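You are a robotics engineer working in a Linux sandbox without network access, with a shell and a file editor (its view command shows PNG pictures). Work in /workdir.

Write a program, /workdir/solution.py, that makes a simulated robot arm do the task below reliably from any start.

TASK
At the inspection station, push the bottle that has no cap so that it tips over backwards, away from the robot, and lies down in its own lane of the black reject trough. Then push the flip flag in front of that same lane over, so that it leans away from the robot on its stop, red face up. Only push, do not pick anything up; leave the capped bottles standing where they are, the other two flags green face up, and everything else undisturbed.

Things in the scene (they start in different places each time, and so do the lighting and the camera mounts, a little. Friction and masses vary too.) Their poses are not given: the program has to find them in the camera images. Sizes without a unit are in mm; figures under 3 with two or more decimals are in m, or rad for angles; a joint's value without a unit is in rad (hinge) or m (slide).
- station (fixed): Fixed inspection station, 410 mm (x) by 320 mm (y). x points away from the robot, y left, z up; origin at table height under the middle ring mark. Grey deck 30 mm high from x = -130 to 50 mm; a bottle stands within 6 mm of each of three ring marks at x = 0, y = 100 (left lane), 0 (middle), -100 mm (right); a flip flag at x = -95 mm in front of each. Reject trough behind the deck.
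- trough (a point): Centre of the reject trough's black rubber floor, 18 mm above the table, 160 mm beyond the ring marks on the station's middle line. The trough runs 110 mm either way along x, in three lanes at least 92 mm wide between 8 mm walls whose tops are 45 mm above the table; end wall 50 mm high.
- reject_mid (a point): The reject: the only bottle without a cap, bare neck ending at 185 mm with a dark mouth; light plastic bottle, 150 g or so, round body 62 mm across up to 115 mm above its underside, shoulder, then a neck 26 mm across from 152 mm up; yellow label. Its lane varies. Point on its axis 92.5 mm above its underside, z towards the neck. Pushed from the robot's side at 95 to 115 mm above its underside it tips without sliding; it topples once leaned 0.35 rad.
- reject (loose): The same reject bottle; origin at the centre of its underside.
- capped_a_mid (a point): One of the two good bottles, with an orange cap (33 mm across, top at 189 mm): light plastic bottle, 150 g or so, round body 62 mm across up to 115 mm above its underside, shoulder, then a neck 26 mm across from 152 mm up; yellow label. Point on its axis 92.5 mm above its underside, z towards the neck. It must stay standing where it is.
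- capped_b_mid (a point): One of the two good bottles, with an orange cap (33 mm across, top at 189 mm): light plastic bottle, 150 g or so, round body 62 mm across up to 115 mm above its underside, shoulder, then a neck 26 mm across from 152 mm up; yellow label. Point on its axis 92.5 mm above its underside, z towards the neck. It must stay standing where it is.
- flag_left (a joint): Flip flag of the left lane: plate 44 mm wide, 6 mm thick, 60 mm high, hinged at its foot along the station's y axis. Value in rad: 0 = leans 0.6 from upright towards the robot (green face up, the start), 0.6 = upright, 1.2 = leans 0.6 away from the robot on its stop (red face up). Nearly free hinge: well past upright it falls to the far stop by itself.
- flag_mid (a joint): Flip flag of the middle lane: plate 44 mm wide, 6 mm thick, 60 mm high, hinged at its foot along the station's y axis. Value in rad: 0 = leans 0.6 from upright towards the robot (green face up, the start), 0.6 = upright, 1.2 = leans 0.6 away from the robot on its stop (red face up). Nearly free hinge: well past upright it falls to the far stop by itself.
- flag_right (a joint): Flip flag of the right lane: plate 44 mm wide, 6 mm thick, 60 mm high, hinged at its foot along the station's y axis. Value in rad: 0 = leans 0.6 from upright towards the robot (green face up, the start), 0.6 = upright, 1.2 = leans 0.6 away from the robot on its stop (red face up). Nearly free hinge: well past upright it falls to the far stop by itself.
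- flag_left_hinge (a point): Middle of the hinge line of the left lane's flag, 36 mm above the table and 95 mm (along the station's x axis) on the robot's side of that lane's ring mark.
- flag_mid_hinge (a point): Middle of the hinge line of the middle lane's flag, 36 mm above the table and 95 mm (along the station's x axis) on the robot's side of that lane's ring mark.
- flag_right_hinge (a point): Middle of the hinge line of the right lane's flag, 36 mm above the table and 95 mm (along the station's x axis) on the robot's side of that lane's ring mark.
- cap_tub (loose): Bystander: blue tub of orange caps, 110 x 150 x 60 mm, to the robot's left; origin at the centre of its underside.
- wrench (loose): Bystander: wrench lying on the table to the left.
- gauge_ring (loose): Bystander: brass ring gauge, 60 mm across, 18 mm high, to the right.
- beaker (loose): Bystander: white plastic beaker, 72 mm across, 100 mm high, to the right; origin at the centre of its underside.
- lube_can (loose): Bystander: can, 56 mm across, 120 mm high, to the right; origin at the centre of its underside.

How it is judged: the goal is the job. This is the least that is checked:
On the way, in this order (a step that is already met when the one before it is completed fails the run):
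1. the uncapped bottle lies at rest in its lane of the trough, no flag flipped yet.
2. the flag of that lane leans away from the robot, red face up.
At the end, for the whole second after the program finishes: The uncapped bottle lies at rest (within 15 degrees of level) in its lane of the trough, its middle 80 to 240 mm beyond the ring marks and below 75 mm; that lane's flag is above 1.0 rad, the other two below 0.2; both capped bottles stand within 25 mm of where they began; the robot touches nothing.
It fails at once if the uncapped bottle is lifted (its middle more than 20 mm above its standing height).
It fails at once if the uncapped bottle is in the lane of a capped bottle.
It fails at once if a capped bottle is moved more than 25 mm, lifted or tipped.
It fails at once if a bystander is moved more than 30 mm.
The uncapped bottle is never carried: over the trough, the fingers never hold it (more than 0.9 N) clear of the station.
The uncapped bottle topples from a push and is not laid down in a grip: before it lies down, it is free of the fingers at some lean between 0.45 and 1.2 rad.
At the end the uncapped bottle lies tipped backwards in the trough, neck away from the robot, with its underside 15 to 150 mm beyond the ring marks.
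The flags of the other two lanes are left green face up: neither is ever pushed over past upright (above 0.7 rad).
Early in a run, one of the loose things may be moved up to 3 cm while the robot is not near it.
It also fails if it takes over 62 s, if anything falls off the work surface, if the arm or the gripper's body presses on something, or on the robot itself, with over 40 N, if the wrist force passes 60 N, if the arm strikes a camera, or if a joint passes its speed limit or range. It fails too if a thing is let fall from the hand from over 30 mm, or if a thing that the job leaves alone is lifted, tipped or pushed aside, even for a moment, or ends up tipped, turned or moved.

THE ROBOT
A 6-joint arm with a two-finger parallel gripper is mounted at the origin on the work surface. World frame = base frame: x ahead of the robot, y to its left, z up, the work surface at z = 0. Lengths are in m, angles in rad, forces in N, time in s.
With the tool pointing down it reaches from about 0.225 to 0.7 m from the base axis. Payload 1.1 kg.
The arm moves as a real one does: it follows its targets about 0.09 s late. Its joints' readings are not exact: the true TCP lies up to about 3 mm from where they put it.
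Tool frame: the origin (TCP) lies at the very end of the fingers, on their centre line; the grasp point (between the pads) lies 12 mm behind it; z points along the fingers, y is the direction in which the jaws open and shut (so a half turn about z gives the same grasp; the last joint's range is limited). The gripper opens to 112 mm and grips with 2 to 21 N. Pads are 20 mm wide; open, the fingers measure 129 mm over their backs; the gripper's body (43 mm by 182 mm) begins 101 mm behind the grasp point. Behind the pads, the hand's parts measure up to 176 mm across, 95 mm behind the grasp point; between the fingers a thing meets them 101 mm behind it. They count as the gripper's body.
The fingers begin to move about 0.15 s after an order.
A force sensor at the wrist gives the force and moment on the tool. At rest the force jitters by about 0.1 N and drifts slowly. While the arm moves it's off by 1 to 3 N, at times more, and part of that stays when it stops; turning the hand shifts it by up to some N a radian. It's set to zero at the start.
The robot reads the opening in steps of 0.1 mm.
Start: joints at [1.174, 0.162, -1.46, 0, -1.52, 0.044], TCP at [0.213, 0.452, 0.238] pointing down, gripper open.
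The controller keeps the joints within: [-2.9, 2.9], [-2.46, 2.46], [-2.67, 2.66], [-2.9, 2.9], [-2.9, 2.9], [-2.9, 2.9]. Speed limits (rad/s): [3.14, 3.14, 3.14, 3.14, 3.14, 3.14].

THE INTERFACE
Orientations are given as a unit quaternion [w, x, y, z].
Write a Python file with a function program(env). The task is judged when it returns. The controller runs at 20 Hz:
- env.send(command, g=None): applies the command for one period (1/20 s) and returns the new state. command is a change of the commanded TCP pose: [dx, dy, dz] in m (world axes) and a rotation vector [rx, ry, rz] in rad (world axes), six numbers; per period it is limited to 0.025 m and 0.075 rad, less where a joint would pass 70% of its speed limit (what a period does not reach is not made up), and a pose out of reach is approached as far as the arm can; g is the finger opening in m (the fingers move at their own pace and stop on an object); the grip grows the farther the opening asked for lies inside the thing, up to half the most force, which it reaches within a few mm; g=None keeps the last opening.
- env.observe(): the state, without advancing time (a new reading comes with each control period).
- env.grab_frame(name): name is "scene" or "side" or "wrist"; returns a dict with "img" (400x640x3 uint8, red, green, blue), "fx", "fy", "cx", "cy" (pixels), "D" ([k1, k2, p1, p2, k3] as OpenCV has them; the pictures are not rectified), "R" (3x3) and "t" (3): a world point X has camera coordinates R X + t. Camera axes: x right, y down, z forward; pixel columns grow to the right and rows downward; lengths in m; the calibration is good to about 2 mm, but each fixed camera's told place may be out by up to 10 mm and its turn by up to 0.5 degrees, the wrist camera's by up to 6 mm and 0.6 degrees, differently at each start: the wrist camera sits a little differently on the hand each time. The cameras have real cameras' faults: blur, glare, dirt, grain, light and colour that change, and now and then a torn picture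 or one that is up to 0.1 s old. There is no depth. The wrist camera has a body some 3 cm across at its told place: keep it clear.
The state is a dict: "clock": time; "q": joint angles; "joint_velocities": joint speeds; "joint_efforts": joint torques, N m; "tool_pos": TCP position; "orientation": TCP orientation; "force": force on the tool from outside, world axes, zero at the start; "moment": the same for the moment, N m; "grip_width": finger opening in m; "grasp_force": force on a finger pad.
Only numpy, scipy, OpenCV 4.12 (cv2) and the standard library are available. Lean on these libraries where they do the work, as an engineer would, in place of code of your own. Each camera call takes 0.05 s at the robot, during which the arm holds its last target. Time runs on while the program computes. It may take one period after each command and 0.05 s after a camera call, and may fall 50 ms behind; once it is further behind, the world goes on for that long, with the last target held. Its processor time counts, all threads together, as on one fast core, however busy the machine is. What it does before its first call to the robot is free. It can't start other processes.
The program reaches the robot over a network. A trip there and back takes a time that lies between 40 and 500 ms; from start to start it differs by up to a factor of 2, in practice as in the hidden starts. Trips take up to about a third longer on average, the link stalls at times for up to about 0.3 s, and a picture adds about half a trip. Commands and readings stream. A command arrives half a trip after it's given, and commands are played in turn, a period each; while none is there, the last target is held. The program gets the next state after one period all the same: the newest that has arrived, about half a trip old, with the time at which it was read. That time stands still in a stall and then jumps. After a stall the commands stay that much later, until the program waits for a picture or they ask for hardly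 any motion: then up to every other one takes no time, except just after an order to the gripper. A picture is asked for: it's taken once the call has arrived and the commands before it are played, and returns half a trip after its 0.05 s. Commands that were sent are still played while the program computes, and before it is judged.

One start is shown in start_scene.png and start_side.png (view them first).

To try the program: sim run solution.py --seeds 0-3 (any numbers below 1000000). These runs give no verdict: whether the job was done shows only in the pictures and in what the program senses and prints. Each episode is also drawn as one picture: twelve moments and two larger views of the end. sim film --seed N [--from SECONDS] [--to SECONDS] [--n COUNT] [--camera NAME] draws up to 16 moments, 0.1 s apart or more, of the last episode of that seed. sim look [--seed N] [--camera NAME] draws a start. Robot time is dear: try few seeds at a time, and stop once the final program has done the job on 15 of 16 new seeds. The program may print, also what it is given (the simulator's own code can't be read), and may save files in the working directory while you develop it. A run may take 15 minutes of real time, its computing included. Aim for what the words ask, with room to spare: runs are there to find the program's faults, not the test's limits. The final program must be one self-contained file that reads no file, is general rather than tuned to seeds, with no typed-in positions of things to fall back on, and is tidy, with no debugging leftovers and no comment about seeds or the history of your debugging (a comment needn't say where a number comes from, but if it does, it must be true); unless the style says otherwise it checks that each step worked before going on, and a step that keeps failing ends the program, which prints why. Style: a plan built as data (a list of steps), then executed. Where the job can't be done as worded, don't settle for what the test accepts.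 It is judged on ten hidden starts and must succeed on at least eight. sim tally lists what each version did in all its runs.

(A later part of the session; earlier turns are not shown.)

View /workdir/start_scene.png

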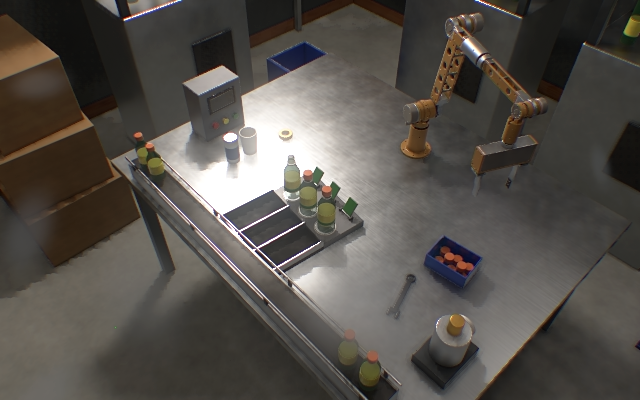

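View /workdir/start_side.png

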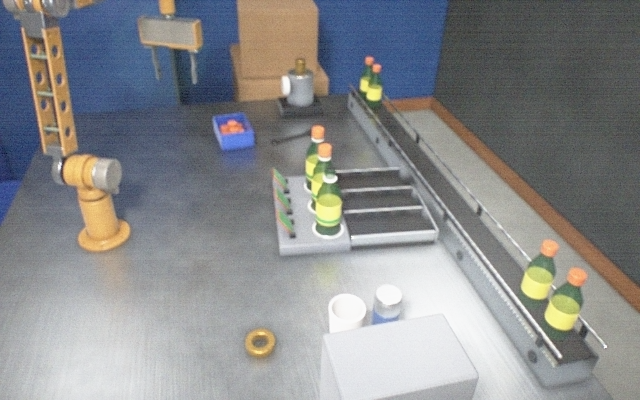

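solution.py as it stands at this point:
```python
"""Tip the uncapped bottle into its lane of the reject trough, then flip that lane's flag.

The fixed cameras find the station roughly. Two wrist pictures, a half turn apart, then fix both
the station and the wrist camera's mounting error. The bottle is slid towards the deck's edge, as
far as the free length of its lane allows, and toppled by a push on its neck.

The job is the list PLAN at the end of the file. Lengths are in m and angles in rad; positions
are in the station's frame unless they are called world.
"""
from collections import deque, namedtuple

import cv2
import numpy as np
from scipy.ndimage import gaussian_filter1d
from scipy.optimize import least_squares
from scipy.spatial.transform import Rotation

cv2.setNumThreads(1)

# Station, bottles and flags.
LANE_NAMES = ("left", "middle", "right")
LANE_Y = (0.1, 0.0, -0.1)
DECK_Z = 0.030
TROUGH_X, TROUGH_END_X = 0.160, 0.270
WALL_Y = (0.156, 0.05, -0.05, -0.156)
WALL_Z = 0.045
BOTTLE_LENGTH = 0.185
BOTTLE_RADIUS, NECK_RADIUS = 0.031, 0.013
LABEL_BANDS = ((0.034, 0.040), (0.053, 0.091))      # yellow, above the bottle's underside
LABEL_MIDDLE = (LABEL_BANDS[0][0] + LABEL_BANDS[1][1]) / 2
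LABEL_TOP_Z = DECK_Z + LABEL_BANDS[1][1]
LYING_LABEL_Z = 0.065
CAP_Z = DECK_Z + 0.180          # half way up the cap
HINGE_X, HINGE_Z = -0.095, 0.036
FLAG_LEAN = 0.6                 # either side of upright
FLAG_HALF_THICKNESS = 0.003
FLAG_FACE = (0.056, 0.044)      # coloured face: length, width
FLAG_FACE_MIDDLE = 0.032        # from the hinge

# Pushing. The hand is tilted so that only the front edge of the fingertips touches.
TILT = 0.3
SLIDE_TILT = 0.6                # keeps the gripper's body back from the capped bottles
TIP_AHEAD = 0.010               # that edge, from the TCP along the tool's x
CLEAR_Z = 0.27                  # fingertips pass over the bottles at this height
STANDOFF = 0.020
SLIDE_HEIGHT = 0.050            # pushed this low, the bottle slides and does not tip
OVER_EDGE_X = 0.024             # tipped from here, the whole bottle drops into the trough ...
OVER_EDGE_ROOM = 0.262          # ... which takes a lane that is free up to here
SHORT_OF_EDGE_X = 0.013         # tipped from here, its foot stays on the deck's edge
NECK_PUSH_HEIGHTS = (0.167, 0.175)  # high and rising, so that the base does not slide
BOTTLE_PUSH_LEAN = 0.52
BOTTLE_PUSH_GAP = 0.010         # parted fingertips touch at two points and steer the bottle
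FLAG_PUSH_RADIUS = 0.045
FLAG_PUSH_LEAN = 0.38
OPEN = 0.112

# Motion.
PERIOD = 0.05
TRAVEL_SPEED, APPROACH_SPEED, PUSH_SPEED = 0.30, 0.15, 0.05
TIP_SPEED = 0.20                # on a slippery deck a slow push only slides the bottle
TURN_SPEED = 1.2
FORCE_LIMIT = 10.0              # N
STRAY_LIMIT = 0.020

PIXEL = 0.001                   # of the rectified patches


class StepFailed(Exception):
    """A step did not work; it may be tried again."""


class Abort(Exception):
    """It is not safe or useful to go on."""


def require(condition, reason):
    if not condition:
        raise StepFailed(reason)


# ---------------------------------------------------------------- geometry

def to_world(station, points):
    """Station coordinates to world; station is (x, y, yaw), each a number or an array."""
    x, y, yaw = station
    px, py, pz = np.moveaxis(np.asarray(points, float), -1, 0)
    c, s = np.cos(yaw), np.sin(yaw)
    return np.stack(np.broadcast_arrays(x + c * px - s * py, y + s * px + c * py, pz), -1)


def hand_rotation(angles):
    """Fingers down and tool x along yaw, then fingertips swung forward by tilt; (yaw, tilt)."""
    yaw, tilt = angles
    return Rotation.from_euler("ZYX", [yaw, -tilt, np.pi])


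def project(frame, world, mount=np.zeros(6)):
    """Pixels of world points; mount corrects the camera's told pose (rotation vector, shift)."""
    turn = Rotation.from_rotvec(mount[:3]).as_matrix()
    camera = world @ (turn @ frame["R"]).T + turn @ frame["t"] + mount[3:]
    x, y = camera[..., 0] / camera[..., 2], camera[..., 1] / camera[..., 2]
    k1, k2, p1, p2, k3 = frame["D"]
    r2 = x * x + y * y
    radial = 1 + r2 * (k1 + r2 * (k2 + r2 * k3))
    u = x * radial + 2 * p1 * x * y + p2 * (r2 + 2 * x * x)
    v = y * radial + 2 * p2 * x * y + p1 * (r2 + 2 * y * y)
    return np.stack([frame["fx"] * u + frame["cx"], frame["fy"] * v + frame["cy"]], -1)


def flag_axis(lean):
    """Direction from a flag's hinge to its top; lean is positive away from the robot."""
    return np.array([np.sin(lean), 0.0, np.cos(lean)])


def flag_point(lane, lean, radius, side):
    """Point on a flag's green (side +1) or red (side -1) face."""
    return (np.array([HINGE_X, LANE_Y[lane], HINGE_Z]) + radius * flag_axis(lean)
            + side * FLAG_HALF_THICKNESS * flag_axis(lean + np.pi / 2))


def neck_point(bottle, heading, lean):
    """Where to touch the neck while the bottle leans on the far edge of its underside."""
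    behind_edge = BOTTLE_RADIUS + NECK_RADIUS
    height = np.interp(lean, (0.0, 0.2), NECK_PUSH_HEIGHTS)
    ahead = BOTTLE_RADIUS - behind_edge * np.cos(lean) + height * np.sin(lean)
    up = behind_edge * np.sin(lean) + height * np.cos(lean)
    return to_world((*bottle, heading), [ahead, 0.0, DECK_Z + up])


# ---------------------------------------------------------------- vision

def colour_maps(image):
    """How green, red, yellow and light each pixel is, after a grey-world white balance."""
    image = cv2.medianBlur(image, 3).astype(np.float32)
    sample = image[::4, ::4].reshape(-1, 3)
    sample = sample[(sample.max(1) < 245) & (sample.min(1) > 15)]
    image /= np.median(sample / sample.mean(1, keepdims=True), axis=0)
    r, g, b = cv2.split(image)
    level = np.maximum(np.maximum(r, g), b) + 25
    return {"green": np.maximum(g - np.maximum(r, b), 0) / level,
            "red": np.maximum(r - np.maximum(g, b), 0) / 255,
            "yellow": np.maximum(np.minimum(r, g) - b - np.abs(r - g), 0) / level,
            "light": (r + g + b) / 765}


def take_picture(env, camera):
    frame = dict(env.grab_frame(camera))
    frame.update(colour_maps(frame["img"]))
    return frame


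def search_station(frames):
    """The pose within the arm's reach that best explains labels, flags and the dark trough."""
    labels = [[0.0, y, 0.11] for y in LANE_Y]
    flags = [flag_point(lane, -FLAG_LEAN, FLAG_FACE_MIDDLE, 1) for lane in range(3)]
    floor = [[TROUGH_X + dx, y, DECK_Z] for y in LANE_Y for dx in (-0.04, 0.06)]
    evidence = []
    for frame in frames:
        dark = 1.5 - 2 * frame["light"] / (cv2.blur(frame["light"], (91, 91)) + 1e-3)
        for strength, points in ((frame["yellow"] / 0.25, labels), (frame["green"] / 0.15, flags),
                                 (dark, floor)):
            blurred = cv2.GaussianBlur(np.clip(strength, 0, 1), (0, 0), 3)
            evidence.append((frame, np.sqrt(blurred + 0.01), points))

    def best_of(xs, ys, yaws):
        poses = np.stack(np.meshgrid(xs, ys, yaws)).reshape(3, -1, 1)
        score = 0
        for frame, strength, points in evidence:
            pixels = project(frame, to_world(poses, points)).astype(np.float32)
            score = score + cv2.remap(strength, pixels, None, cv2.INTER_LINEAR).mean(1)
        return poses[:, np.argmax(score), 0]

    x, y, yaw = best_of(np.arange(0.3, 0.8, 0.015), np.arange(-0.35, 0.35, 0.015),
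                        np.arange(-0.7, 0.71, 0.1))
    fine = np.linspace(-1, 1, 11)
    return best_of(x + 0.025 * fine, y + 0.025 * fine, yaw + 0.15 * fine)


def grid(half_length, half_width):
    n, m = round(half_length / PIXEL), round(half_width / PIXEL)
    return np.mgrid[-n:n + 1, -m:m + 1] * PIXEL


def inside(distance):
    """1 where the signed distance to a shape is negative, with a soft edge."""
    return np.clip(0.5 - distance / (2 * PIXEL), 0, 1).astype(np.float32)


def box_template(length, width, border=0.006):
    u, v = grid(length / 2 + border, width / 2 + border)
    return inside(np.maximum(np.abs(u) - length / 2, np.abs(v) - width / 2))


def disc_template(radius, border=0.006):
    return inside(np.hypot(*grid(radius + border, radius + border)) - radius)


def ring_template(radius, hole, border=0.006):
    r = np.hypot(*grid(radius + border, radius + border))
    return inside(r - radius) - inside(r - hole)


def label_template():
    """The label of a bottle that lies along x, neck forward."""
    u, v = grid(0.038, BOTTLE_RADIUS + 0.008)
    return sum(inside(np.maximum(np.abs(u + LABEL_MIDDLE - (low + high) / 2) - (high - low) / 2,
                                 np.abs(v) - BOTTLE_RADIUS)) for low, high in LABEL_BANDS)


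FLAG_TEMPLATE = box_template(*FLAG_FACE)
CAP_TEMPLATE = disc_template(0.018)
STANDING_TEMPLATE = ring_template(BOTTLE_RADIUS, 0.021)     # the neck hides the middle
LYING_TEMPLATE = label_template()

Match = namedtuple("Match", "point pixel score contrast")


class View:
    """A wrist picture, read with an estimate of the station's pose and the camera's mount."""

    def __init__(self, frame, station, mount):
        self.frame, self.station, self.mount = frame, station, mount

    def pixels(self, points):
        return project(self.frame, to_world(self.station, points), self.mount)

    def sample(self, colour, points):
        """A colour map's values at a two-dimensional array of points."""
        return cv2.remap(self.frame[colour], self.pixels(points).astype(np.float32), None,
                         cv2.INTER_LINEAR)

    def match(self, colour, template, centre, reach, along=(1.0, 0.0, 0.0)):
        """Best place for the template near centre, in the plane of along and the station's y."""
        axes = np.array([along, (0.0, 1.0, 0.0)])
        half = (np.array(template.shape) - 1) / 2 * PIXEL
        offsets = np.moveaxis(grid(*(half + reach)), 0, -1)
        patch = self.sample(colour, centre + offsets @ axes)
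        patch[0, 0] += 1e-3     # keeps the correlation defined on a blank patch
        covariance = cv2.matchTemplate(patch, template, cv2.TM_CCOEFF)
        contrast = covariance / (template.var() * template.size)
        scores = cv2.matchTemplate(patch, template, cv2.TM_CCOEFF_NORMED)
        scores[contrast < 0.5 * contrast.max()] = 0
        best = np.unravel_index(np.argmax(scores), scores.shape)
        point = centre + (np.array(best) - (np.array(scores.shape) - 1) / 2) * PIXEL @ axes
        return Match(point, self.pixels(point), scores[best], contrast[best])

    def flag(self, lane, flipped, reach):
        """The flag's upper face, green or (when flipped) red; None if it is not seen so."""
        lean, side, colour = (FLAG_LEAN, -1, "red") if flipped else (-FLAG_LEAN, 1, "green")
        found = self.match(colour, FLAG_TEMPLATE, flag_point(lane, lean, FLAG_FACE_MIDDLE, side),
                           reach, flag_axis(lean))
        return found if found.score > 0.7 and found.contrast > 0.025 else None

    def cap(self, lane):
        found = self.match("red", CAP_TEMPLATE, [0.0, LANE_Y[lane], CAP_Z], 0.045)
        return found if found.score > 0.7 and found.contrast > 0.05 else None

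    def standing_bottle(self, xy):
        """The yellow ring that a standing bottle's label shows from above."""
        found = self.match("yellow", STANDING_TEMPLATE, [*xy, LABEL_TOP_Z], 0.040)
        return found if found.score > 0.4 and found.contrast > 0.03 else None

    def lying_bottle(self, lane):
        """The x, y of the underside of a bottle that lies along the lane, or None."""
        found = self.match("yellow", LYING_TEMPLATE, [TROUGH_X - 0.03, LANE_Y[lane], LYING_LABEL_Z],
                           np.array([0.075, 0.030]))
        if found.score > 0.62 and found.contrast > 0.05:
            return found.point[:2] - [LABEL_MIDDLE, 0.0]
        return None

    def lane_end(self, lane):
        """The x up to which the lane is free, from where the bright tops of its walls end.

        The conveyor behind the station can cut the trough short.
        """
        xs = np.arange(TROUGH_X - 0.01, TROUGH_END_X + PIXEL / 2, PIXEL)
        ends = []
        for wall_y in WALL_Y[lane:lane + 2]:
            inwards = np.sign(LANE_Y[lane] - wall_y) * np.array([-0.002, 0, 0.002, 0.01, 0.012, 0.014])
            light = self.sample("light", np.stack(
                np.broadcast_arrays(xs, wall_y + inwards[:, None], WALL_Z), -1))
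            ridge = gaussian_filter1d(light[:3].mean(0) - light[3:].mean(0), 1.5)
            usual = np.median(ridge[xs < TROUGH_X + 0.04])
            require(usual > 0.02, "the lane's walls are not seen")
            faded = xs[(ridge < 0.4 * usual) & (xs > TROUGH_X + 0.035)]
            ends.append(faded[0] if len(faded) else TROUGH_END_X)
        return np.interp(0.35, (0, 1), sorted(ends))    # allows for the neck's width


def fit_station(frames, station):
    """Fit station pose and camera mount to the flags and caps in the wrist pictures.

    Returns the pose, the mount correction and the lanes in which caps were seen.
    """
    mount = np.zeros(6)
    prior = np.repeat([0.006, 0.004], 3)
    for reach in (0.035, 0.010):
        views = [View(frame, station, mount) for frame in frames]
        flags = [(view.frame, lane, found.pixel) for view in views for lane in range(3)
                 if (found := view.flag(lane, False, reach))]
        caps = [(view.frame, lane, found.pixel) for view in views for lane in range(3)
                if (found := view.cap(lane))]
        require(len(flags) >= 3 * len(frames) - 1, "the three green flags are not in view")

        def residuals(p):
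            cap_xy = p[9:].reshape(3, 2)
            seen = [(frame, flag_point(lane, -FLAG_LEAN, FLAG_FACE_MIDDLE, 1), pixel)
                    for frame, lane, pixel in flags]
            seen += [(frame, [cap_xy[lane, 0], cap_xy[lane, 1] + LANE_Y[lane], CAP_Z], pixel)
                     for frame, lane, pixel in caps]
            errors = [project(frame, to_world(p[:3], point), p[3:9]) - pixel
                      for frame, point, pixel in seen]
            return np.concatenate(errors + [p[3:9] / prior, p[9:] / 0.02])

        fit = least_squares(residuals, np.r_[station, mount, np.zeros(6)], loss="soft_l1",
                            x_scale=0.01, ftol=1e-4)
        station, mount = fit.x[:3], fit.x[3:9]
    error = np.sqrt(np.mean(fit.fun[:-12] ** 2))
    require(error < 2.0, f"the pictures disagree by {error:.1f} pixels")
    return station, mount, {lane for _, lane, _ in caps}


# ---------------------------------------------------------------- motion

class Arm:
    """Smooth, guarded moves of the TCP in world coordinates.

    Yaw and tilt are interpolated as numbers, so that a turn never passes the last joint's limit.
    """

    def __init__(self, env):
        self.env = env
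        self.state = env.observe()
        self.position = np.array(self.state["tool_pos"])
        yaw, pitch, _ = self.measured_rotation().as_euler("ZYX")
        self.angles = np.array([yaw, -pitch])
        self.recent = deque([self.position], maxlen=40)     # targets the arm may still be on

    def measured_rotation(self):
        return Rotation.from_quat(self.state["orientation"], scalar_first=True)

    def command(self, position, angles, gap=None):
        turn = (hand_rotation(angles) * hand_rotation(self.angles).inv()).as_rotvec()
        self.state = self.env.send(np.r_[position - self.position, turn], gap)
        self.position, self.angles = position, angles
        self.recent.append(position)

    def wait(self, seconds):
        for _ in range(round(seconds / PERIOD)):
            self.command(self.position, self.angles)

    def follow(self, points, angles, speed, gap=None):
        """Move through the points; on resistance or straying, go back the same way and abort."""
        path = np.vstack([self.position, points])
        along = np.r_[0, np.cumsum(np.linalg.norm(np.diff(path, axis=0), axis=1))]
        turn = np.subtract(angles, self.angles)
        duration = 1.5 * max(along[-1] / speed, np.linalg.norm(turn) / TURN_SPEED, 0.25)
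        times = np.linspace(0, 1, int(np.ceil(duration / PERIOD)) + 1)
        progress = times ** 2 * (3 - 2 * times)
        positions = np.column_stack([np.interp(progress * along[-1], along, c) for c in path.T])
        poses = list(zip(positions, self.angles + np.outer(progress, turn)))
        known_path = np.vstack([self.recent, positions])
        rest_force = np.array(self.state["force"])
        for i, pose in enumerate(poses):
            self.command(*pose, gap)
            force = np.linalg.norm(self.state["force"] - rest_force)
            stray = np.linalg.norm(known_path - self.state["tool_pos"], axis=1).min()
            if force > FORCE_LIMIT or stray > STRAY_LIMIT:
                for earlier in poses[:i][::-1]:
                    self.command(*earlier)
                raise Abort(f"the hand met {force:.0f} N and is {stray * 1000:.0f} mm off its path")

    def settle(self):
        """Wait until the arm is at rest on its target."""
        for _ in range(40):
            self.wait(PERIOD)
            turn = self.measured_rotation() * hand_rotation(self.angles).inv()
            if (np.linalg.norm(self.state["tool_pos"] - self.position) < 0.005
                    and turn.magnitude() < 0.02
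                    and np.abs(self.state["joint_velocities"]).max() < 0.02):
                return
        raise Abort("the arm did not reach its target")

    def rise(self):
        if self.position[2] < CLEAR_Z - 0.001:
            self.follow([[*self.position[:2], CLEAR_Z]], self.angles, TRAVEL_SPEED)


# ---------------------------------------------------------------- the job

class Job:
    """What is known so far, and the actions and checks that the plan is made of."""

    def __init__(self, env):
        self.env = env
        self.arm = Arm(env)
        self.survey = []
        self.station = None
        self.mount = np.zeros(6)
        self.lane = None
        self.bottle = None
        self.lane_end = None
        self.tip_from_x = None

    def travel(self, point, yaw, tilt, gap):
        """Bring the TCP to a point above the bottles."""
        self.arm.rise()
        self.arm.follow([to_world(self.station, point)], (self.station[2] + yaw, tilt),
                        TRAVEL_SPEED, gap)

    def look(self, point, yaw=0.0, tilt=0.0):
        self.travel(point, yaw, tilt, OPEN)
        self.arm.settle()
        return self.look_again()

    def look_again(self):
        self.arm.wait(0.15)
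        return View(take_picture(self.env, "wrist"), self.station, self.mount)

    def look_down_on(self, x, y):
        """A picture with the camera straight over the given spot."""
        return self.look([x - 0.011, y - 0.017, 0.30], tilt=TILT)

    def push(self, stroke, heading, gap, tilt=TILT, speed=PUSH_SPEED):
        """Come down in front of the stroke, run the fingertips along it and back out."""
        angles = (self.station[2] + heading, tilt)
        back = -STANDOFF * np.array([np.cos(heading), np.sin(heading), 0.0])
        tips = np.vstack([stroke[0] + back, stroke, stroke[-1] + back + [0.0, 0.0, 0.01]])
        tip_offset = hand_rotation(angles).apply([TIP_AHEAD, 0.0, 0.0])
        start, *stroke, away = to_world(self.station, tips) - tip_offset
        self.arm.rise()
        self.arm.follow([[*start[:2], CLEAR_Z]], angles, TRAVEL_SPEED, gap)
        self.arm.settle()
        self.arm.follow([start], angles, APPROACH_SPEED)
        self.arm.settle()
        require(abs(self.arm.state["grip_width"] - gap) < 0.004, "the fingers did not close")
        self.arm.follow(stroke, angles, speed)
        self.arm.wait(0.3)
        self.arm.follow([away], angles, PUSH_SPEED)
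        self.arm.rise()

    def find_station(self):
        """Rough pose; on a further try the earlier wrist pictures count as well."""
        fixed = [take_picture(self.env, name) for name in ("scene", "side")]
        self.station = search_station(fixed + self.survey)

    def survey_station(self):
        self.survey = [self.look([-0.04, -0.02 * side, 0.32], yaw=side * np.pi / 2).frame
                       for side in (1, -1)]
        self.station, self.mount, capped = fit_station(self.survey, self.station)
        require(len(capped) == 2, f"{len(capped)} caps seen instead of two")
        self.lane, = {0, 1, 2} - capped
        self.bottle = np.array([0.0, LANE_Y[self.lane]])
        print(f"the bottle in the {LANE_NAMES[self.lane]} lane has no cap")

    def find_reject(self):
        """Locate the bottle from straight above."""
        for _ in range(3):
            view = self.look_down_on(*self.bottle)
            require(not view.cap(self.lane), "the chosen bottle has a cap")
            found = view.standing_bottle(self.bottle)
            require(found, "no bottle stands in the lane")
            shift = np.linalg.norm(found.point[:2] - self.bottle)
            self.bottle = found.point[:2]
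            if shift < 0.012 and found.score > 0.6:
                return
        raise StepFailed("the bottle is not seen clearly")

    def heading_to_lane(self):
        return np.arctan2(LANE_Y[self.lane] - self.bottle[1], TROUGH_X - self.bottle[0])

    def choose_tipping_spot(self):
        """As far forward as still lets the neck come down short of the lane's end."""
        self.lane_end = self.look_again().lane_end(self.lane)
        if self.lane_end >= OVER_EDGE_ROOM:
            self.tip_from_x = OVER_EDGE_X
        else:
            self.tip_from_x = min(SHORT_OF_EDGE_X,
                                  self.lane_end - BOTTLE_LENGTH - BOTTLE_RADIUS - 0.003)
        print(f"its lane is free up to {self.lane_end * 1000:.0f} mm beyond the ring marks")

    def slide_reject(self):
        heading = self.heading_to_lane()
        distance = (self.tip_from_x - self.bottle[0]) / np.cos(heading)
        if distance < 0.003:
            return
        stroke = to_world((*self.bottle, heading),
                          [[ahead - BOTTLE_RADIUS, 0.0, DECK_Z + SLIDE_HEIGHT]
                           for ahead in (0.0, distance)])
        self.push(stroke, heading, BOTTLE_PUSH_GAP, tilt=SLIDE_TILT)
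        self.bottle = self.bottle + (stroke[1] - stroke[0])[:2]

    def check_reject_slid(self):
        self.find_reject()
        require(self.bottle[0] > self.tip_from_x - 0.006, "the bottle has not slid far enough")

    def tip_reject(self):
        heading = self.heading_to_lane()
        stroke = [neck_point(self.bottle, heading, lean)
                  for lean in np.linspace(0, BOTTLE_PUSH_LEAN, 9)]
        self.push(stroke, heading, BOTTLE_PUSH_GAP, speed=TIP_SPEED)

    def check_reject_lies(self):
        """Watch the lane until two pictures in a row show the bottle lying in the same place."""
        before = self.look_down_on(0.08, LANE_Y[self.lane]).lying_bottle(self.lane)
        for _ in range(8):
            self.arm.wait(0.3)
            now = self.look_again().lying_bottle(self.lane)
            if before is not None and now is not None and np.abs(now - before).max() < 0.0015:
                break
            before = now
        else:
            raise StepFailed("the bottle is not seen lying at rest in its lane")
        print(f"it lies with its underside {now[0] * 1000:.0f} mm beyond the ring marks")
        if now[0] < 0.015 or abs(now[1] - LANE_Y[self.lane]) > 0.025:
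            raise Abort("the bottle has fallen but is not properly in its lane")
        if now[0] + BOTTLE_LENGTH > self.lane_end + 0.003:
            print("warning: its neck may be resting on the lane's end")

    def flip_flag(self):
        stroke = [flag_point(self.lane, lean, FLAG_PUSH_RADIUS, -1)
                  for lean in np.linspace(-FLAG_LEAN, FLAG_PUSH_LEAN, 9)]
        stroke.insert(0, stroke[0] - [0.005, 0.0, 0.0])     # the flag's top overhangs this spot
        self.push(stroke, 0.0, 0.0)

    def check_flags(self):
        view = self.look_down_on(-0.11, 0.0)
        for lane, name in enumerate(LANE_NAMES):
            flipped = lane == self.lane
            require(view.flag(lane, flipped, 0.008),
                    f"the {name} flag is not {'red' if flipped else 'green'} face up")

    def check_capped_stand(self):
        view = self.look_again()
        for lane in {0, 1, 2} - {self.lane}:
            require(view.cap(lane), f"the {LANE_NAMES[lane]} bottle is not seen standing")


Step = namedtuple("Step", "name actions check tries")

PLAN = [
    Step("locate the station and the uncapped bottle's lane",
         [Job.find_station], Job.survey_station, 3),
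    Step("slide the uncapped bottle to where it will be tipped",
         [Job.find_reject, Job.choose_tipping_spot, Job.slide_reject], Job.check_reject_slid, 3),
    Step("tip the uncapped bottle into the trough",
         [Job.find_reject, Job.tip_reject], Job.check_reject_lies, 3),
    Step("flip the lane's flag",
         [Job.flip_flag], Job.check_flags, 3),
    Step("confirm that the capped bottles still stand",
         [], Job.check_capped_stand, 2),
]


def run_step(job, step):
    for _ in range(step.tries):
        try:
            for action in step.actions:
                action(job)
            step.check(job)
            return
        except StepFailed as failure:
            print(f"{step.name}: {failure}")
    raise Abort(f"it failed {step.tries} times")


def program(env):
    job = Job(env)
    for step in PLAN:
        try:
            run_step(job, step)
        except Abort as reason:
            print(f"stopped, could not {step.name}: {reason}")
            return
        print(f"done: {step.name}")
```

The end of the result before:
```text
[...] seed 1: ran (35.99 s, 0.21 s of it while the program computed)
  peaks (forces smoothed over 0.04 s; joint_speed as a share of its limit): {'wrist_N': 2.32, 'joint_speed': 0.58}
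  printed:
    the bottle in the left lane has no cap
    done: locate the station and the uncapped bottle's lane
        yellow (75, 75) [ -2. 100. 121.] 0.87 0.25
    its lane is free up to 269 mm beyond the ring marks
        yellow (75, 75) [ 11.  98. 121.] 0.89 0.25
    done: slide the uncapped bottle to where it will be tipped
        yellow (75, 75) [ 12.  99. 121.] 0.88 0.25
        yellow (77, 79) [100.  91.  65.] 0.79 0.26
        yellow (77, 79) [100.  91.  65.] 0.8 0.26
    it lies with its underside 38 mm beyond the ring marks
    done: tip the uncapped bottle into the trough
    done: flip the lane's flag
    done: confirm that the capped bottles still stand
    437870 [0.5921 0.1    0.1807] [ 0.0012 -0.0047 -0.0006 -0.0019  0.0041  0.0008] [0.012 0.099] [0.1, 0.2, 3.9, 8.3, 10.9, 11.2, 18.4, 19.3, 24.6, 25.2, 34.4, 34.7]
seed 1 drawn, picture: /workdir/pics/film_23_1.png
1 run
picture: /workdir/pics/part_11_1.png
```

```bash
cd /workdir; python3 - <<'E'
s=open('solution.py').read()
def rep(a,b):
    global s
    assert a in s,a
    s=s.replace(a,b)
rep('FORCE_LIMIT = 10.0 ','FORCE_LIMIT = 15.0 ')
rep('CLEAR_Z]], self.angles, TRAVEL_SPEED)','CLEAR_Z]], self.angles, VERTICAL_SPEED)')
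s=s.replace('APPROACH_SPEED','VERTICAL_SPEED')
rep('0.30, 0.15, 0.05','0.30, 0.17, 0.05')
rep('OVER_EDGE_ROOM = 0.262','OVER_EDGE_ROOM = 0.265')
rep('''            inwards = np.sign(LANE_Y[lane] - wall_y) * np.array([-0.002, 0, 0.002, 0.01, 0.012, 0.014])
            light = self.sample("light", np.stack(
                np.broadcast_arrays(xs, wall_y + inwards[:, None], WALL_Z), -1))
''','''            ys = wall_y + np.sign(LANE_Y[lane] - wall_y) * inwards[:, None]
            light = self.sample("light", np.stack(np.broadcast_arrays(xs, ys, WALL_Z), -1))
''')
rep('''        ends = []
''','''        inwards = np.array([-2, 0, 2, 10, 12, 14]) * PIXEL     # on the wall, then beside it
        ends = []
''')
rep('''    def travel(self, point, yaw, tilt, gap):
        """Bring the TCP to a point above the bottles."""
        self.arm.rise()
        self.arm.follow([to_world(self.station, point)], (self.station[2] + yaw, tilt),
                        TRAVEL_SPEED, gap)

    def look(self, point, yaw=0.0, tilt=0.0):
        self.travel(point, yaw, tilt, OPEN)
''','''    def look(self, point, yaw=0.0, tilt=0.0):
        """Bring the TCP to a point above the bottles and take a wrist picture."""
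        self.arm.rise()
        self.arm.follow([to_world(self.station, point)], (self.station[2] + yaw, tilt),
                        TRAVEL_SPEED, OPEN)
''')
rep('''        """A picture with the camera straight over the given spot."""
        return self.look([x - 0.011, y - 0.017, 0.30], tilt=TILT)''','''        """A picture with the camera straight over the given spot."""
        offset = hand_rotation((0.0, TILT)).apply(CAMERA_ON_HAND)
        return self.look([x - offset[0], y - offset[1], 0.30], tilt=TILT)''')
rep('''OPEN = 0.112
''','''OPEN = 0.112
CAMERA_ON_HAND = (0.065, -0.017, -0.173)    # tool frame; only used to aim the pictures
''')
rep('''            self.arm.wait(0.3)
            now''','''            self.arm.wait(0.3)
            now''')
rep('np.abs(now - before).max() < 0.0015','np.abs(now - before).max() < 0.0025')
open('solution.py','w').write(s)
E
cat solution.py; awk 'length>100' solution.py; python3 -c "import solution"
```

```text
"""Tip the uncapped bottle into its lane of the reject trough, then flip that lane's flag.

The fixed cameras find the station roughly. Two wrist pictures, a half turn apart, then fix both
the station and the wrist camera's mounting error. The bottle is slid towards the deck's edge, as
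far as the free length of its lane allows, and toppled by a push on its neck.

The job is the list PLAN at the end of the file. Lengths are in m and angles in rad; positions
are in the station's frame unless they are called world.
"""
from collections import deque, namedtuple

import cv2
import numpy as np
from scipy.ndimage import gaussian_filter1d
from scipy.optimize import least_squares
from scipy.spatial.transform import Rotation

cv2.setNumThreads(1)

# Station, bottles and flags.
LANE_NAMES = ("left", "middle", "right")
LANE_Y = (0.1, 0.0, -0.1)
DECK_Z = 0.030
TROUGH_X, TROUGH_END_X = 0.160, 0.270
WALL_Y = (0.156, 0.05, -0.05, -0.156)
WALL_Z = 0.045
BOTTLE_LENGTH = 0.185
BOTTLE_RADIUS, NECK_RADIUS = 0.031, 0.013
LABEL_BANDS = ((0.034, 0.040), (0.053, 0.091))      # yellow, above the bottle's underside
LABEL_MIDDLE = (LABEL_BANDS[0][0] + LABEL_BANDS[1][1]) / 2
LABEL_TOP_Z = DECK_Z + LABEL_BANDS[1][1]
LYING_LABEL_Z = 0.065
CAP_Z = DECK_Z + 0.180          # half way up the cap
HINGE_X, HINGE_Z = -0.095, 0.036
FLAG_LEAN = 0.6                 # either side of upright
FLAG_HALF_THICKNESS = 0.003
FLAG_FACE = (0.056, 0.044)      # coloured face: length, width
FLAG_FACE_MIDDLE = 0.032        # from the hinge

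# Pushing. The hand is tilted so that only the front edge of the fingertips touches.
TILT = 0.3
SLIDE_TILT = 0.6                # keeps the gripper's body back from the capped bottles
TIP_AHEAD = 0.010               # that edge, from the TCP along the tool's x
CLEAR_Z = 0.27                  # fingertips pass over the bottles at this height
STANDOFF = 0.020
SLIDE_HEIGHT = 0.050            # pushed this low, the bottle slides and does not tip
OVER_EDGE_X = 0.024             # tipped from here, the whole bottle drops into the trough ...
OVER_EDGE_ROOM = 0.265          # ... which takes a lane that is free up to here
SHORT_OF_EDGE_X = 0.013         # tipped from here, its foot stays on the deck's edge
NECK_PUSH_HEIGHTS = (0.167, 0.175)  # high and rising, so that the base does not slide
BOTTLE_PUSH_LEAN = 0.52
BOTTLE_PUSH_GAP = 0.010         # parted fingertips touch at two points and steer the bottle
FLAG_PUSH_RADIUS = 0.045
FLAG_PUSH_LEAN = 0.38
OPEN = 0.112
CAMERA_ON_HAND = (0.065, -0.017, -0.173)    # tool frame; only used to aim the pictures

# Motion.
PERIOD = 0.05
TRAVEL_SPEED, VERTICAL_SPEED, PUSH_SPEED = 0.30, 0.17, 0.05
TIP_SPEED = 0.20                # on a slippery deck a slow push only slides the bottle
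TURN_SPEED = 1.2
FORCE_LIMIT = 15.0              # N
STRAY_LIMIT = 0.020

PIXEL = 0.001                   # of the rectified patches


class StepFailed(Exception):
    """A step did not work; it may be tried again."""


class Abort(Exception):
    """It is not safe or useful to go on."""


def require(condition, reason):
    if not condition:
        raise StepFailed(reason)


# ---------------------------------------------------------------- geometry

def to_world(station, points):
    """Station coordinates to world; station is (x, y, yaw), each a number or an array."""
    x, y, yaw = station
    px, py, pz = np.moveaxis(np.asarray(points, float), -1, 0)
    c, s = np.cos(yaw), np.sin(yaw)
    return np.stack(np.broadcast_arrays(x + c * px - s * py, y + s * px + c * py, pz), -1)


def hand_rotation(angles):
    """Fingers down and tool x along yaw, then fingertips swung forward by tilt; (yaw, tilt)."""
    yaw, tilt = angles
    return Rotation.from_euler("ZYX", [yaw, -tilt, np.pi])


def project(frame, world, mount=np.zeros(6)):
    """Pixels of world points; mount corrects the camera's told pose (rotation vector, shift)."""
    turn = Rotation.from_rotvec(mount[:3]).as_matrix()
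    camera = world @ (turn @ frame["R"]).T + turn @ frame["t"] + mount[3:]
    x, y = camera[..., 0] / camera[..., 2], camera[..., 1] / camera[..., 2]
    k1, k2, p1, p2, k3 = frame["D"]
    r2 = x * x + y * y
    radial = 1 + r2 * (k1 + r2 * (k2 + r2 * k3))
    u = x * radial + 2 * p1 * x * y + p2 * (r2 + 2 * x * x)
    v = y * radial + 2 * p2 * x * y + p1 * (r2 + 2 * y * y)
    return np.stack([frame["fx"] * u + frame["cx"], frame["fy"] * v + frame["cy"]], -1)


def flag_axis(lean):
    """Direction from a flag's hinge to its top; lean is positive away from the robot."""
    return np.array([np.sin(lean), 0.0, np.cos(lean)])


def flag_point(lane, lean, radius, side):
    """Point on a flag's green (side +1) or red (side -1) face."""
    return (np.array([HINGE_X, LANE_Y[lane], HINGE_Z]) + radius * flag_axis(lean)
            + side * FLAG_HALF_THICKNESS * flag_axis(lean + np.pi / 2))


def neck_point(bottle, heading, lean):
    """Where to touch the neck while the bottle leans on the far edge of its underside."""
    behind_edge = BOTTLE_RADIUS + NECK_RADIUS
    height = np.interp(lean, (0.0, 0.2), NECK_PUSH_HEIGHTS)
    ahead = BOTTLE_RADIUS - behind_edge * np.cos(lean) + height * np.sin(lean)
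    up = behind_edge * np.sin(lean) + height * np.cos(lean)
    return to_world((*bottle, heading), [ahead, 0.0, DECK_Z + up])


# ---------------------------------------------------------------- vision

def colour_maps(image):
    """How green, red, yellow and light each pixel is, after a grey-world white balance."""
    image = cv2.medianBlur(image, 3).astype(np.float32)
    sample = image[::4, ::4].reshape(-1, 3)
    sample = sample[(sample.max(1) < 245) & (sample.min(1) > 15)]
    image /= np.median(sample / sample.mean(1, keepdims=True), axis=0)
    r, g, b = cv2.split(image)
    level = np.maximum(np.maximum(r, g), b) + 25
    return {"green": np.maximum(g - np.maximum(r, b), 0) / level,
            "red": np.maximum(r - np.maximum(g, b), 0) / 255,
            "yellow": np.maximum(np.minimum(r, g) - b - np.abs(r - g), 0) / level,
            "light": (r + g + b) / 765}


def take_picture(env, camera):
    frame = dict(env.grab_frame(camera))
    frame.update(colour_maps(frame["img"]))
    return frame


def search_station(frames):
    """The pose within the arm's reach that best explains labels, flags and the dark trough."""
    labels = [[0.0, y, 0.11] for y in LANE_Y]
    flags = [flag_point(lane, -FLAG_LEAN, FLAG_FACE_MIDDLE, 1) for lane in range(3)]
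    floor = [[TROUGH_X + dx, y, DECK_Z] for y in LANE_Y for dx in (-0.04, 0.06)]
    evidence = []
    for frame in frames:
        dark = 1.5 - 2 * frame["light"] / (cv2.blur(frame["light"], (91, 91)) + 1e-3)
        for strength, points in ((frame["yellow"] / 0.25, labels), (frame["green"] / 0.15, flags),
                                 (dark, floor)):
            blurred = cv2.GaussianBlur(np.clip(strength, 0, 1), (0, 0), 3)
            evidence.append((frame, np.sqrt(blurred + 0.01), points))

    def best_of(xs, ys, yaws):
        poses = np.stack(np.meshgrid(xs, ys, yaws)).reshape(3, -1, 1)
        score = 0
        for frame, strength, points in evidence:
            pixels = project(frame, to_world(poses, points)).astype(np.float32)
            score = score + cv2.remap(strength, pixels, None, cv2.INTER_LINEAR).mean(1)
        return poses[:, np.argmax(score), 0]

    x, y, yaw = best_of(np.arange(0.3, 0.8, 0.015), np.arange(-0.35, 0.35, 0.015),
                        np.arange(-0.7, 0.71, 0.1))
    fine = np.linspace(-1, 1, 11)
    return best_of(x + 0.025 * fine, y + 0.025 * fine, yaw + 0.15 * fine)


def grid(half_length, half_width):
    n, m = round(half_length / PIXEL), round(half_width / PIXEL)
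    return np.mgrid[-n:n + 1, -m:m + 1] * PIXEL


def inside(distance):
    """1 where the signed distance to a shape is negative, with a soft edge."""
    return np.clip(0.5 - distance / (2 * PIXEL), 0, 1).astype(np.float32)


def box_template(length, width, border=0.006):
    u, v = grid(length / 2 + border, width / 2 + border)
    return inside(np.maximum(np.abs(u) - length / 2, np.abs(v) - width / 2))


def disc_template(radius, border=0.006):
    return inside(np.hypot(*grid(radius + border, radius + border)) - radius)


def ring_template(radius, hole, border=0.006):
    r = np.hypot(*grid(radius + border, radius + border))
    return inside(r - radius) - inside(r - hole)


def label_template():
    """The label of a bottle that lies along x, neck forward."""
    u, v = grid(0.038, BOTTLE_RADIUS + 0.008)
    return sum(inside(np.maximum(np.abs(u + LABEL_MIDDLE - (low + high) / 2) - (high - low) / 2,
                                 np.abs(v) - BOTTLE_RADIUS)) for low, high in LABEL_BANDS)


FLAG_TEMPLATE = box_template(*FLAG_FACE)
CAP_TEMPLATE = disc_template(0.018)
STANDING_TEMPLATE = ring_template(BOTTLE_RADIUS, 0.021)     # the neck hides the middle
LYING_TEMPLATE = label_template()

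Match = namedtuple("Match", "point pixel score contrast")


class View:
    """A wrist picture, read with an estimate of the station's pose and the camera's mount."""

    def __init__(self, frame, station, mount):
        self.frame, self.station, self.mount = frame, station, mount

    def pixels(self, points):
        return project(self.frame, to_world(self.station, points), self.mount)

    def sample(self, colour, points):
        """A colour map's values at a two-dimensional array of points."""
        return cv2.remap(self.frame[colour], self.pixels(points).astype(np.float32), None,
                         cv2.INTER_LINEAR)

    def match(self, colour, template, centre, reach, along=(1.0, 0.0, 0.0)):
        """Best place for the template near centre, in the plane of along and the station's y."""
        axes = np.array([along, (0.0, 1.0, 0.0)])
        half = (np.array(template.shape) - 1) / 2 * PIXEL
        offsets = np.moveaxis(grid(*(half + reach)), 0, -1)
        patch = self.sample(colour, centre + offsets @ axes)
        patch[0, 0] += 1e-3     # keeps the correlation defined on a blank patch
        covariance = cv2.matchTemplate(patch, template, cv2.TM_CCOEFF)
        contrast = covariance / (template.var() * template.size)
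        scores = cv2.matchTemplate(patch, template, cv2.TM_CCOEFF_NORMED)
        scores[contrast < 0.5 * contrast.max()] = 0
        best = np.unravel_index(np.argmax(scores), scores.shape)
        point = centre + (np.array(best) - (np.array(scores.shape) - 1) / 2) * PIXEL @ axes
        return Match(point, self.pixels(point), scores[best], contrast[best])

    def flag(self, lane, flipped, reach):
        """The flag's upper face, green or (when flipped) red; None if it is not seen so."""
        lean, side, colour = (FLAG_LEAN, -1, "red") if flipped else (-FLAG_LEAN, 1, "green")
        found = self.match(colour, FLAG_TEMPLATE, flag_point(lane, lean, FLAG_FACE_MIDDLE, side),
                           reach, flag_axis(lean))
        return found if found.score > 0.7 and found.contrast > 0.025 else None

    def cap(self, lane):
        found = self.match("red", CAP_TEMPLATE, [0.0, LANE_Y[lane], CAP_Z], 0.045)
        return found if found.score > 0.7 and found.contrast > 0.05 else None

    def standing_bottle(self, xy):
        """The yellow ring that a standing bottle's label shows from above."""
        found = self.match("yellow", STANDING_TEMPLATE, [*xy, LABEL_TOP_Z], 0.040)
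        return found if found.score > 0.4 and found.contrast > 0.03 else None

    def lying_bottle(self, lane):
        """The x, y of the underside of a bottle that lies along the lane, or None."""
        found = self.match("yellow", LYING_TEMPLATE, [TROUGH_X - 0.03, LANE_Y[lane], LYING_LABEL_Z],
                           np.array([0.075, 0.030]))
        if found.score > 0.62 and found.contrast > 0.05:
            return found.point[:2] - [LABEL_MIDDLE, 0.0]
        return None

    def lane_end(self, lane):
        """The x up to which the lane is free, from where the bright tops of its walls end.

        The conveyor behind the station can cut the trough short.
        """
        xs = np.arange(TROUGH_X - 0.01, TROUGH_END_X + PIXEL / 2, PIXEL)
        inwards = np.array([-2, 0, 2, 10, 12, 14]) * PIXEL     # on the wall, then beside it
        ends = []
        for wall_y in WALL_Y[lane:lane + 2]:
            ys = wall_y + np.sign(LANE_Y[lane] - wall_y) * inwards[:, None]
            light = self.sample("light", np.stack(np.broadcast_arrays(xs, ys, WALL_Z), -1))
            ridge = gaussian_filter1d(light[:3].mean(0) - light[3:].mean(0), 1.5)
            usual = np.median(ridge[xs < TROUGH_X + 0.04])
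            require(usual > 0.02, "the lane's walls are not seen")
            faded = xs[(ridge < 0.4 * usual) & (xs > TROUGH_X + 0.035)]
            ends.append(faded[0] if len(faded) else TROUGH_END_X)
        return np.interp(0.35, (0, 1), sorted(ends))    # allows for the neck's width


def fit_station(frames, station):
    """Fit station pose and camera mount to the flags and caps in the wrist pictures.

    Returns the pose, the mount correction and the lanes in which caps were seen.
    """
    mount = np.zeros(6)
    prior = np.repeat([0.006, 0.004], 3)
    for reach in (0.035, 0.010):
        views = [View(frame, station, mount) for frame in frames]
        flags = [(view.frame, lane, found.pixel) for view in views for lane in range(3)
                 if (found := view.flag(lane, False, reach))]
        caps = [(view.frame, lane, found.pixel) for view in views for lane in range(3)
                if (found := view.cap(lane))]
        require(len(flags) >= 3 * len(frames) - 1, "the three green flags are not in view")

        def residuals(p):
            cap_xy = p[9:].reshape(3, 2)
            seen = [(frame, flag_point(lane, -FLAG_LEAN, FLAG_FACE_MIDDLE, 1), pixel)
                    for frame, lane, pixel in flags]
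            seen += [(frame, [cap_xy[lane, 0], cap_xy[lane, 1] + LANE_Y[lane], CAP_Z], pixel)
                     for frame, lane, pixel in caps]
            errors = [project(frame, to_world(p[:3], point), p[3:9]) - pixel
                      for frame, point, pixel in seen]
            return np.concatenate(errors + [p[3:9] / prior, p[9:] / 0.02])

        fit = least_squares(residuals, np.r_[station, mount, np.zeros(6)], loss="soft_l1",
                            x_scale=0.01, ftol=1e-4)
        station, mount = fit.x[:3], fit.x[3:9]
    error = np.sqrt(np.mean(fit.fun[:-12] ** 2))
    require(error < 2.0, f"the pictures disagree by {error:.1f} pixels")
    return station, mount, {lane for _, lane, _ in caps}


# ---------------------------------------------------------------- motion

class Arm:
    """Smooth, guarded moves of the TCP in world coordinates.

    Yaw and tilt are interpolated as numbers, so that a turn never passes the last joint's limit.
    """

    def __init__(self, env):
        self.env = env
        self.state = env.observe()
        self.position = np.array(self.state["tool_pos"])
        yaw, pitch, _ = self.measured_rotation().as_euler("ZYX")
        self.angles = np.array([yaw, -pitch])
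        self.recent = deque([self.position], maxlen=40)     # targets the arm may still be on

    def measured_rotation(self):
        return Rotation.from_quat(self.state["orientation"], scalar_first=True)

    def command(self, position, angles, gap=None):
        turn = (hand_rotation(angles) * hand_rotation(self.angles).inv()).as_rotvec()
        self.state = self.env.send(np.r_[position - self.position, turn], gap)
        self.position, self.angles = position, angles
        self.recent.append(position)

    def wait(self, seconds):
        for _ in range(round(seconds / PERIOD)):
            self.command(self.position, self.angles)

    def follow(self, points, angles, speed, gap=None):
        """Move through the points; on resistance or straying, go back the same way and abort."""
        path = np.vstack([self.position, points])
        along = np.r_[0, np.cumsum(np.linalg.norm(np.diff(path, axis=0), axis=1))]
        turn = np.subtract(angles, self.angles)
        duration = 1.5 * max(along[-1] / speed, np.linalg.norm(turn) / TURN_SPEED, 0.25)
        times = np.linspace(0, 1, int(np.ceil(duration / PERIOD)) + 1)
        progress = times ** 2 * (3 - 2 * times)
        positions = np.column_stack([np.interp(progress * along[-1], along, c) for c in path.T])
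        poses = list(zip(positions, self.angles + np.outer(progress, turn)))
        known_path = np.vstack([self.recent, positions])
        rest_force = np.array(self.state["force"])
        for i, pose in enumerate(poses):
            self.command(*pose, gap)
            force = np.linalg.norm(self.state["force"] - rest_force)
            stray = np.linalg.norm(known_path - self.state["tool_pos"], axis=1).min()
            if force > FORCE_LIMIT or stray > STRAY_LIMIT:
                for earlier in poses[:i][::-1]:
                    self.command(*earlier)
                raise Abort(f"the hand met {force:.0f} N and is {stray * 1000:.0f} mm off its path")

    def settle(self):
        """Wait until the arm is at rest on its target."""
        for _ in range(40):
            self.wait(PERIOD)
            turn = self.measured_rotation() * hand_rotation(self.angles).inv()
            if (np.linalg.norm(self.state["tool_pos"] - self.position) < 0.005
                    and turn.magnitude() < 0.02
                    and np.abs(self.state["joint_velocities"]).max() < 0.02):
                return
        raise Abort("the arm did not reach its target")

    def rise(self):
        if self.position[2] < CLEAR_Z - 0.001:
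            self.follow([[*self.position[:2], CLEAR_Z]], self.angles, VERTICAL_SPEED)


# ---------------------------------------------------------------- the job

class Job:
    """What is known so far, and the actions and checks that the plan is made of."""

    def __init__(self, env):
        self.env = env
        self.arm = Arm(env)
        self.survey = []
        self.station = None
        self.mount = np.zeros(6)
        self.lane = None
        self.bottle = None
        self.lane_end = None
        self.tip_from_x = None

    def look(self, point, yaw=0.0, tilt=0.0):
        """Bring the TCP to a point above the bottles and take a wrist picture."""
        self.arm.rise()
        self.arm.follow([to_world(self.station, point)], (self.station[2] + yaw, tilt),
                        TRAVEL_SPEED, OPEN)
        self.arm.settle()
        return self.look_again()

    def look_again(self):
        self.arm.wait(0.15)
        return View(take_picture(self.env, "wrist"), self.station, self.mount)

    def look_down_on(self, x, y):
        """A picture with the camera straight over the given spot."""
        offset = hand_rotation((0.0, TILT)).apply(CAMERA_ON_HAND)
        return self.look([x - offset[0], y - offset[1], 0.30], tilt=TILT)

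    def push(self, stroke, heading, gap, tilt=TILT, speed=PUSH_SPEED):
        """Come down in front of the stroke, run the fingertips along it and back out."""
        angles = (self.station[2] + heading, tilt)
        back = -STANDOFF * np.array([np.cos(heading), np.sin(heading), 0.0])
        tips = np.vstack([stroke[0] + back, stroke, stroke[-1] + back + [0.0, 0.0, 0.01]])
        tip_offset = hand_rotation(angles).apply([TIP_AHEAD, 0.0, 0.0])
        start, *stroke, away = to_world(self.station, tips) - tip_offset
        self.arm.rise()
        self.arm.follow([[*start[:2], CLEAR_Z]], angles, TRAVEL_SPEED, gap)
        self.arm.settle()
        self.arm.follow([start], angles, VERTICAL_SPEED)
        self.arm.settle()
        require(abs(self.arm.state["grip_width"] - gap) < 0.004, "the fingers did not close")
        self.arm.follow(stroke, angles, speed)
        self.arm.wait(0.3)
        self.arm.follow([away], angles, PUSH_SPEED)
        self.arm.rise()

    def find_station(self):
        """Rough pose; on a further try the earlier wrist pictures count as well."""
        fixed = [take_picture(self.env, name) for name in ("scene", "side")]
        self.station = search_station(fixed + self.survey)

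    def survey_station(self):
        self.survey = [self.look([-0.04, -0.02 * side, 0.32], yaw=side * np.pi / 2).frame
                       for side in (1, -1)]
        self.station, self.mount, capped = fit_station(self.survey, self.station)
        require(len(capped) == 2, f"{len(capped)} caps seen instead of two")
        self.lane, = {0, 1, 2} - capped
        self.bottle = np.array([0.0, LANE_Y[self.lane]])
        print(f"the bottle in the {LANE_NAMES[self.lane]} lane has no cap")

    def find_reject(self):
        """Locate the bottle from straight above."""
        for _ in range(3):
            view = self.look_down_on(*self.bottle)
            require(not view.cap(self.lane), "the chosen bottle has a cap")
            found = view.standing_bottle(self.bottle)
            require(found, "no bottle stands in the lane")
            shift = np.linalg.norm(found.point[:2] - self.bottle)
            self.bottle = found.point[:2]
            if shift < 0.012 and found.score > 0.6:
                return
        raise StepFailed("the bottle is not seen clearly")

    def heading_to_lane(self):
        return np.arctan2(LANE_Y[self.lane] - self.bottle[1], TROUGH_X - self.bottle[0])

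    def choose_tipping_spot(self):
        """As far forward as still lets the neck come down short of the lane's end."""
        self.lane_end = self.look_again().lane_end(self.lane)
        if self.lane_end >= OVER_EDGE_ROOM:
            self.tip_from_x = OVER_EDGE_X
        else:
            self.tip_from_x = min(SHORT_OF_EDGE_X,
                                  self.lane_end - BOTTLE_LENGTH - BOTTLE_RADIUS - 0.003)
        print(f"its lane is free up to {self.lane_end * 1000:.0f} mm beyond the ring marks")

    def slide_reject(self):
        heading = self.heading_to_lane()
        distance = (self.tip_from_x - self.bottle[0]) / np.cos(heading)
        if distance < 0.003:
            return
        stroke = to_world((*self.bottle, heading),
                          [[ahead - BOTTLE_RADIUS, 0.0, DECK_Z + SLIDE_HEIGHT]
                           for ahead in (0.0, distance)])
        self.push(stroke, heading, BOTTLE_PUSH_GAP, tilt=SLIDE_TILT)
        self.bottle = self.bottle + (stroke[1] - stroke[0])[:2]

    def check_reject_slid(self):
        self.find_reject()
        require(self.bottle[0] > self.tip_from_x - 0.006, "the bottle has not slid far enough")

    def tip_reject(self):
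        heading = self.heading_to_lane()
        stroke = [neck_point(self.bottle, heading, lean)
                  for lean in np.linspace(0, BOTTLE_PUSH_LEAN, 9)]
        self.push(stroke, heading, BOTTLE_PUSH_GAP, speed=TIP_SPEED)

    def check_reject_lies(self):
        """Watch the lane until two pictures in a row show the bottle lying in the same place."""
        before = self.look_down_on(0.08, LANE_Y[self.lane]).lying_bottle(self.lane)
        for _ in range(8):
            self.arm.wait(0.3)
            now = self.look_again().lying_bottle(self.lane)
            if before is not None and now is not None and np.abs(now - before).max() < 0.0025:
                break
            before = now
        else:
            raise StepFailed("the bottle is not seen lying at rest in its lane")
        print(f"it lies with its underside {now[0] * 1000:.0f} mm beyond the ring marks")
        if now[0] < 0.015 or abs(now[1] - LANE_Y[self.lane]) > 0.025:
            raise Abort("the bottle has fallen but is not properly in its lane")
        if now[0] + BOTTLE_LENGTH > self.lane_end + 0.003:
            print("warning: its neck may be resting on the lane's end")

    def flip_flag(self):
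        stroke = [flag_point(self.lane, lean, FLAG_PUSH_RADIUS, -1)
                  for lean in np.linspace(-FLAG_LEAN, FLAG_PUSH_LEAN, 9)]
        stroke.insert(0, stroke[0] - [0.005, 0.0, 0.0])     # the flag's top overhangs this spot
        self.push(stroke, 0.0, 0.0)

    def check_flags(self):
        view = self.look_down_on(-0.11, 0.0)
        for lane, name in enumerate(LANE_NAMES):
            flipped = lane == self.lane
            require(view.flag(lane, flipped, 0.008),
                    f"the {name} flag is not {'red' if flipped else 'green'} face up")

    def check_capped_stand(self):
        view = self.look_again()
        for lane in {0, 1, 2} - {self.lane}:
            require(view.cap(lane), f"the {LANE_NAMES[lane]} bottle is not seen standing")


Step = namedtuple("Step", "name actions check tries")

PLAN = [
    Step("locate the station and the uncapped bottle's lane",
         [Job.find_station], Job.survey_station, 3),
    Step("slide the uncapped bottle to where it will be tipped",
         [Job.find_reject, Job.choose_tipping_spot, Job.slide_reject], Job.check_reject_slid, 3),
    Step("tip the uncapped bottle into the trough",
         [Job.find_reject, Job.tip_reject], Job.check_reject_lies, 3),
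    Step("flip the lane's flag",
         [Job.flip_flag], Job.check_flags, 3),
    Step("confirm that the capped bottles still stand",
         [], Job.check_capped_stand, 2),
]


def run_step(job, step):
    for _ in range(step.tries):
        try:
            for action in step.actions:
                action(job)
            step.check(job)
            return
        except StepFailed as failure:
            print(f"{step.name}: {failure}")
    raise Abort(f"it failed {step.tries} times")


def program(env):
    job = Job(env)
    for step in PLAN:
        try:
            run_step(job, step)
        except Abort as reason:
            print(f"stopped, could not {step.name}: {reason}")
            return
        print(f"done: {step.name}")
```

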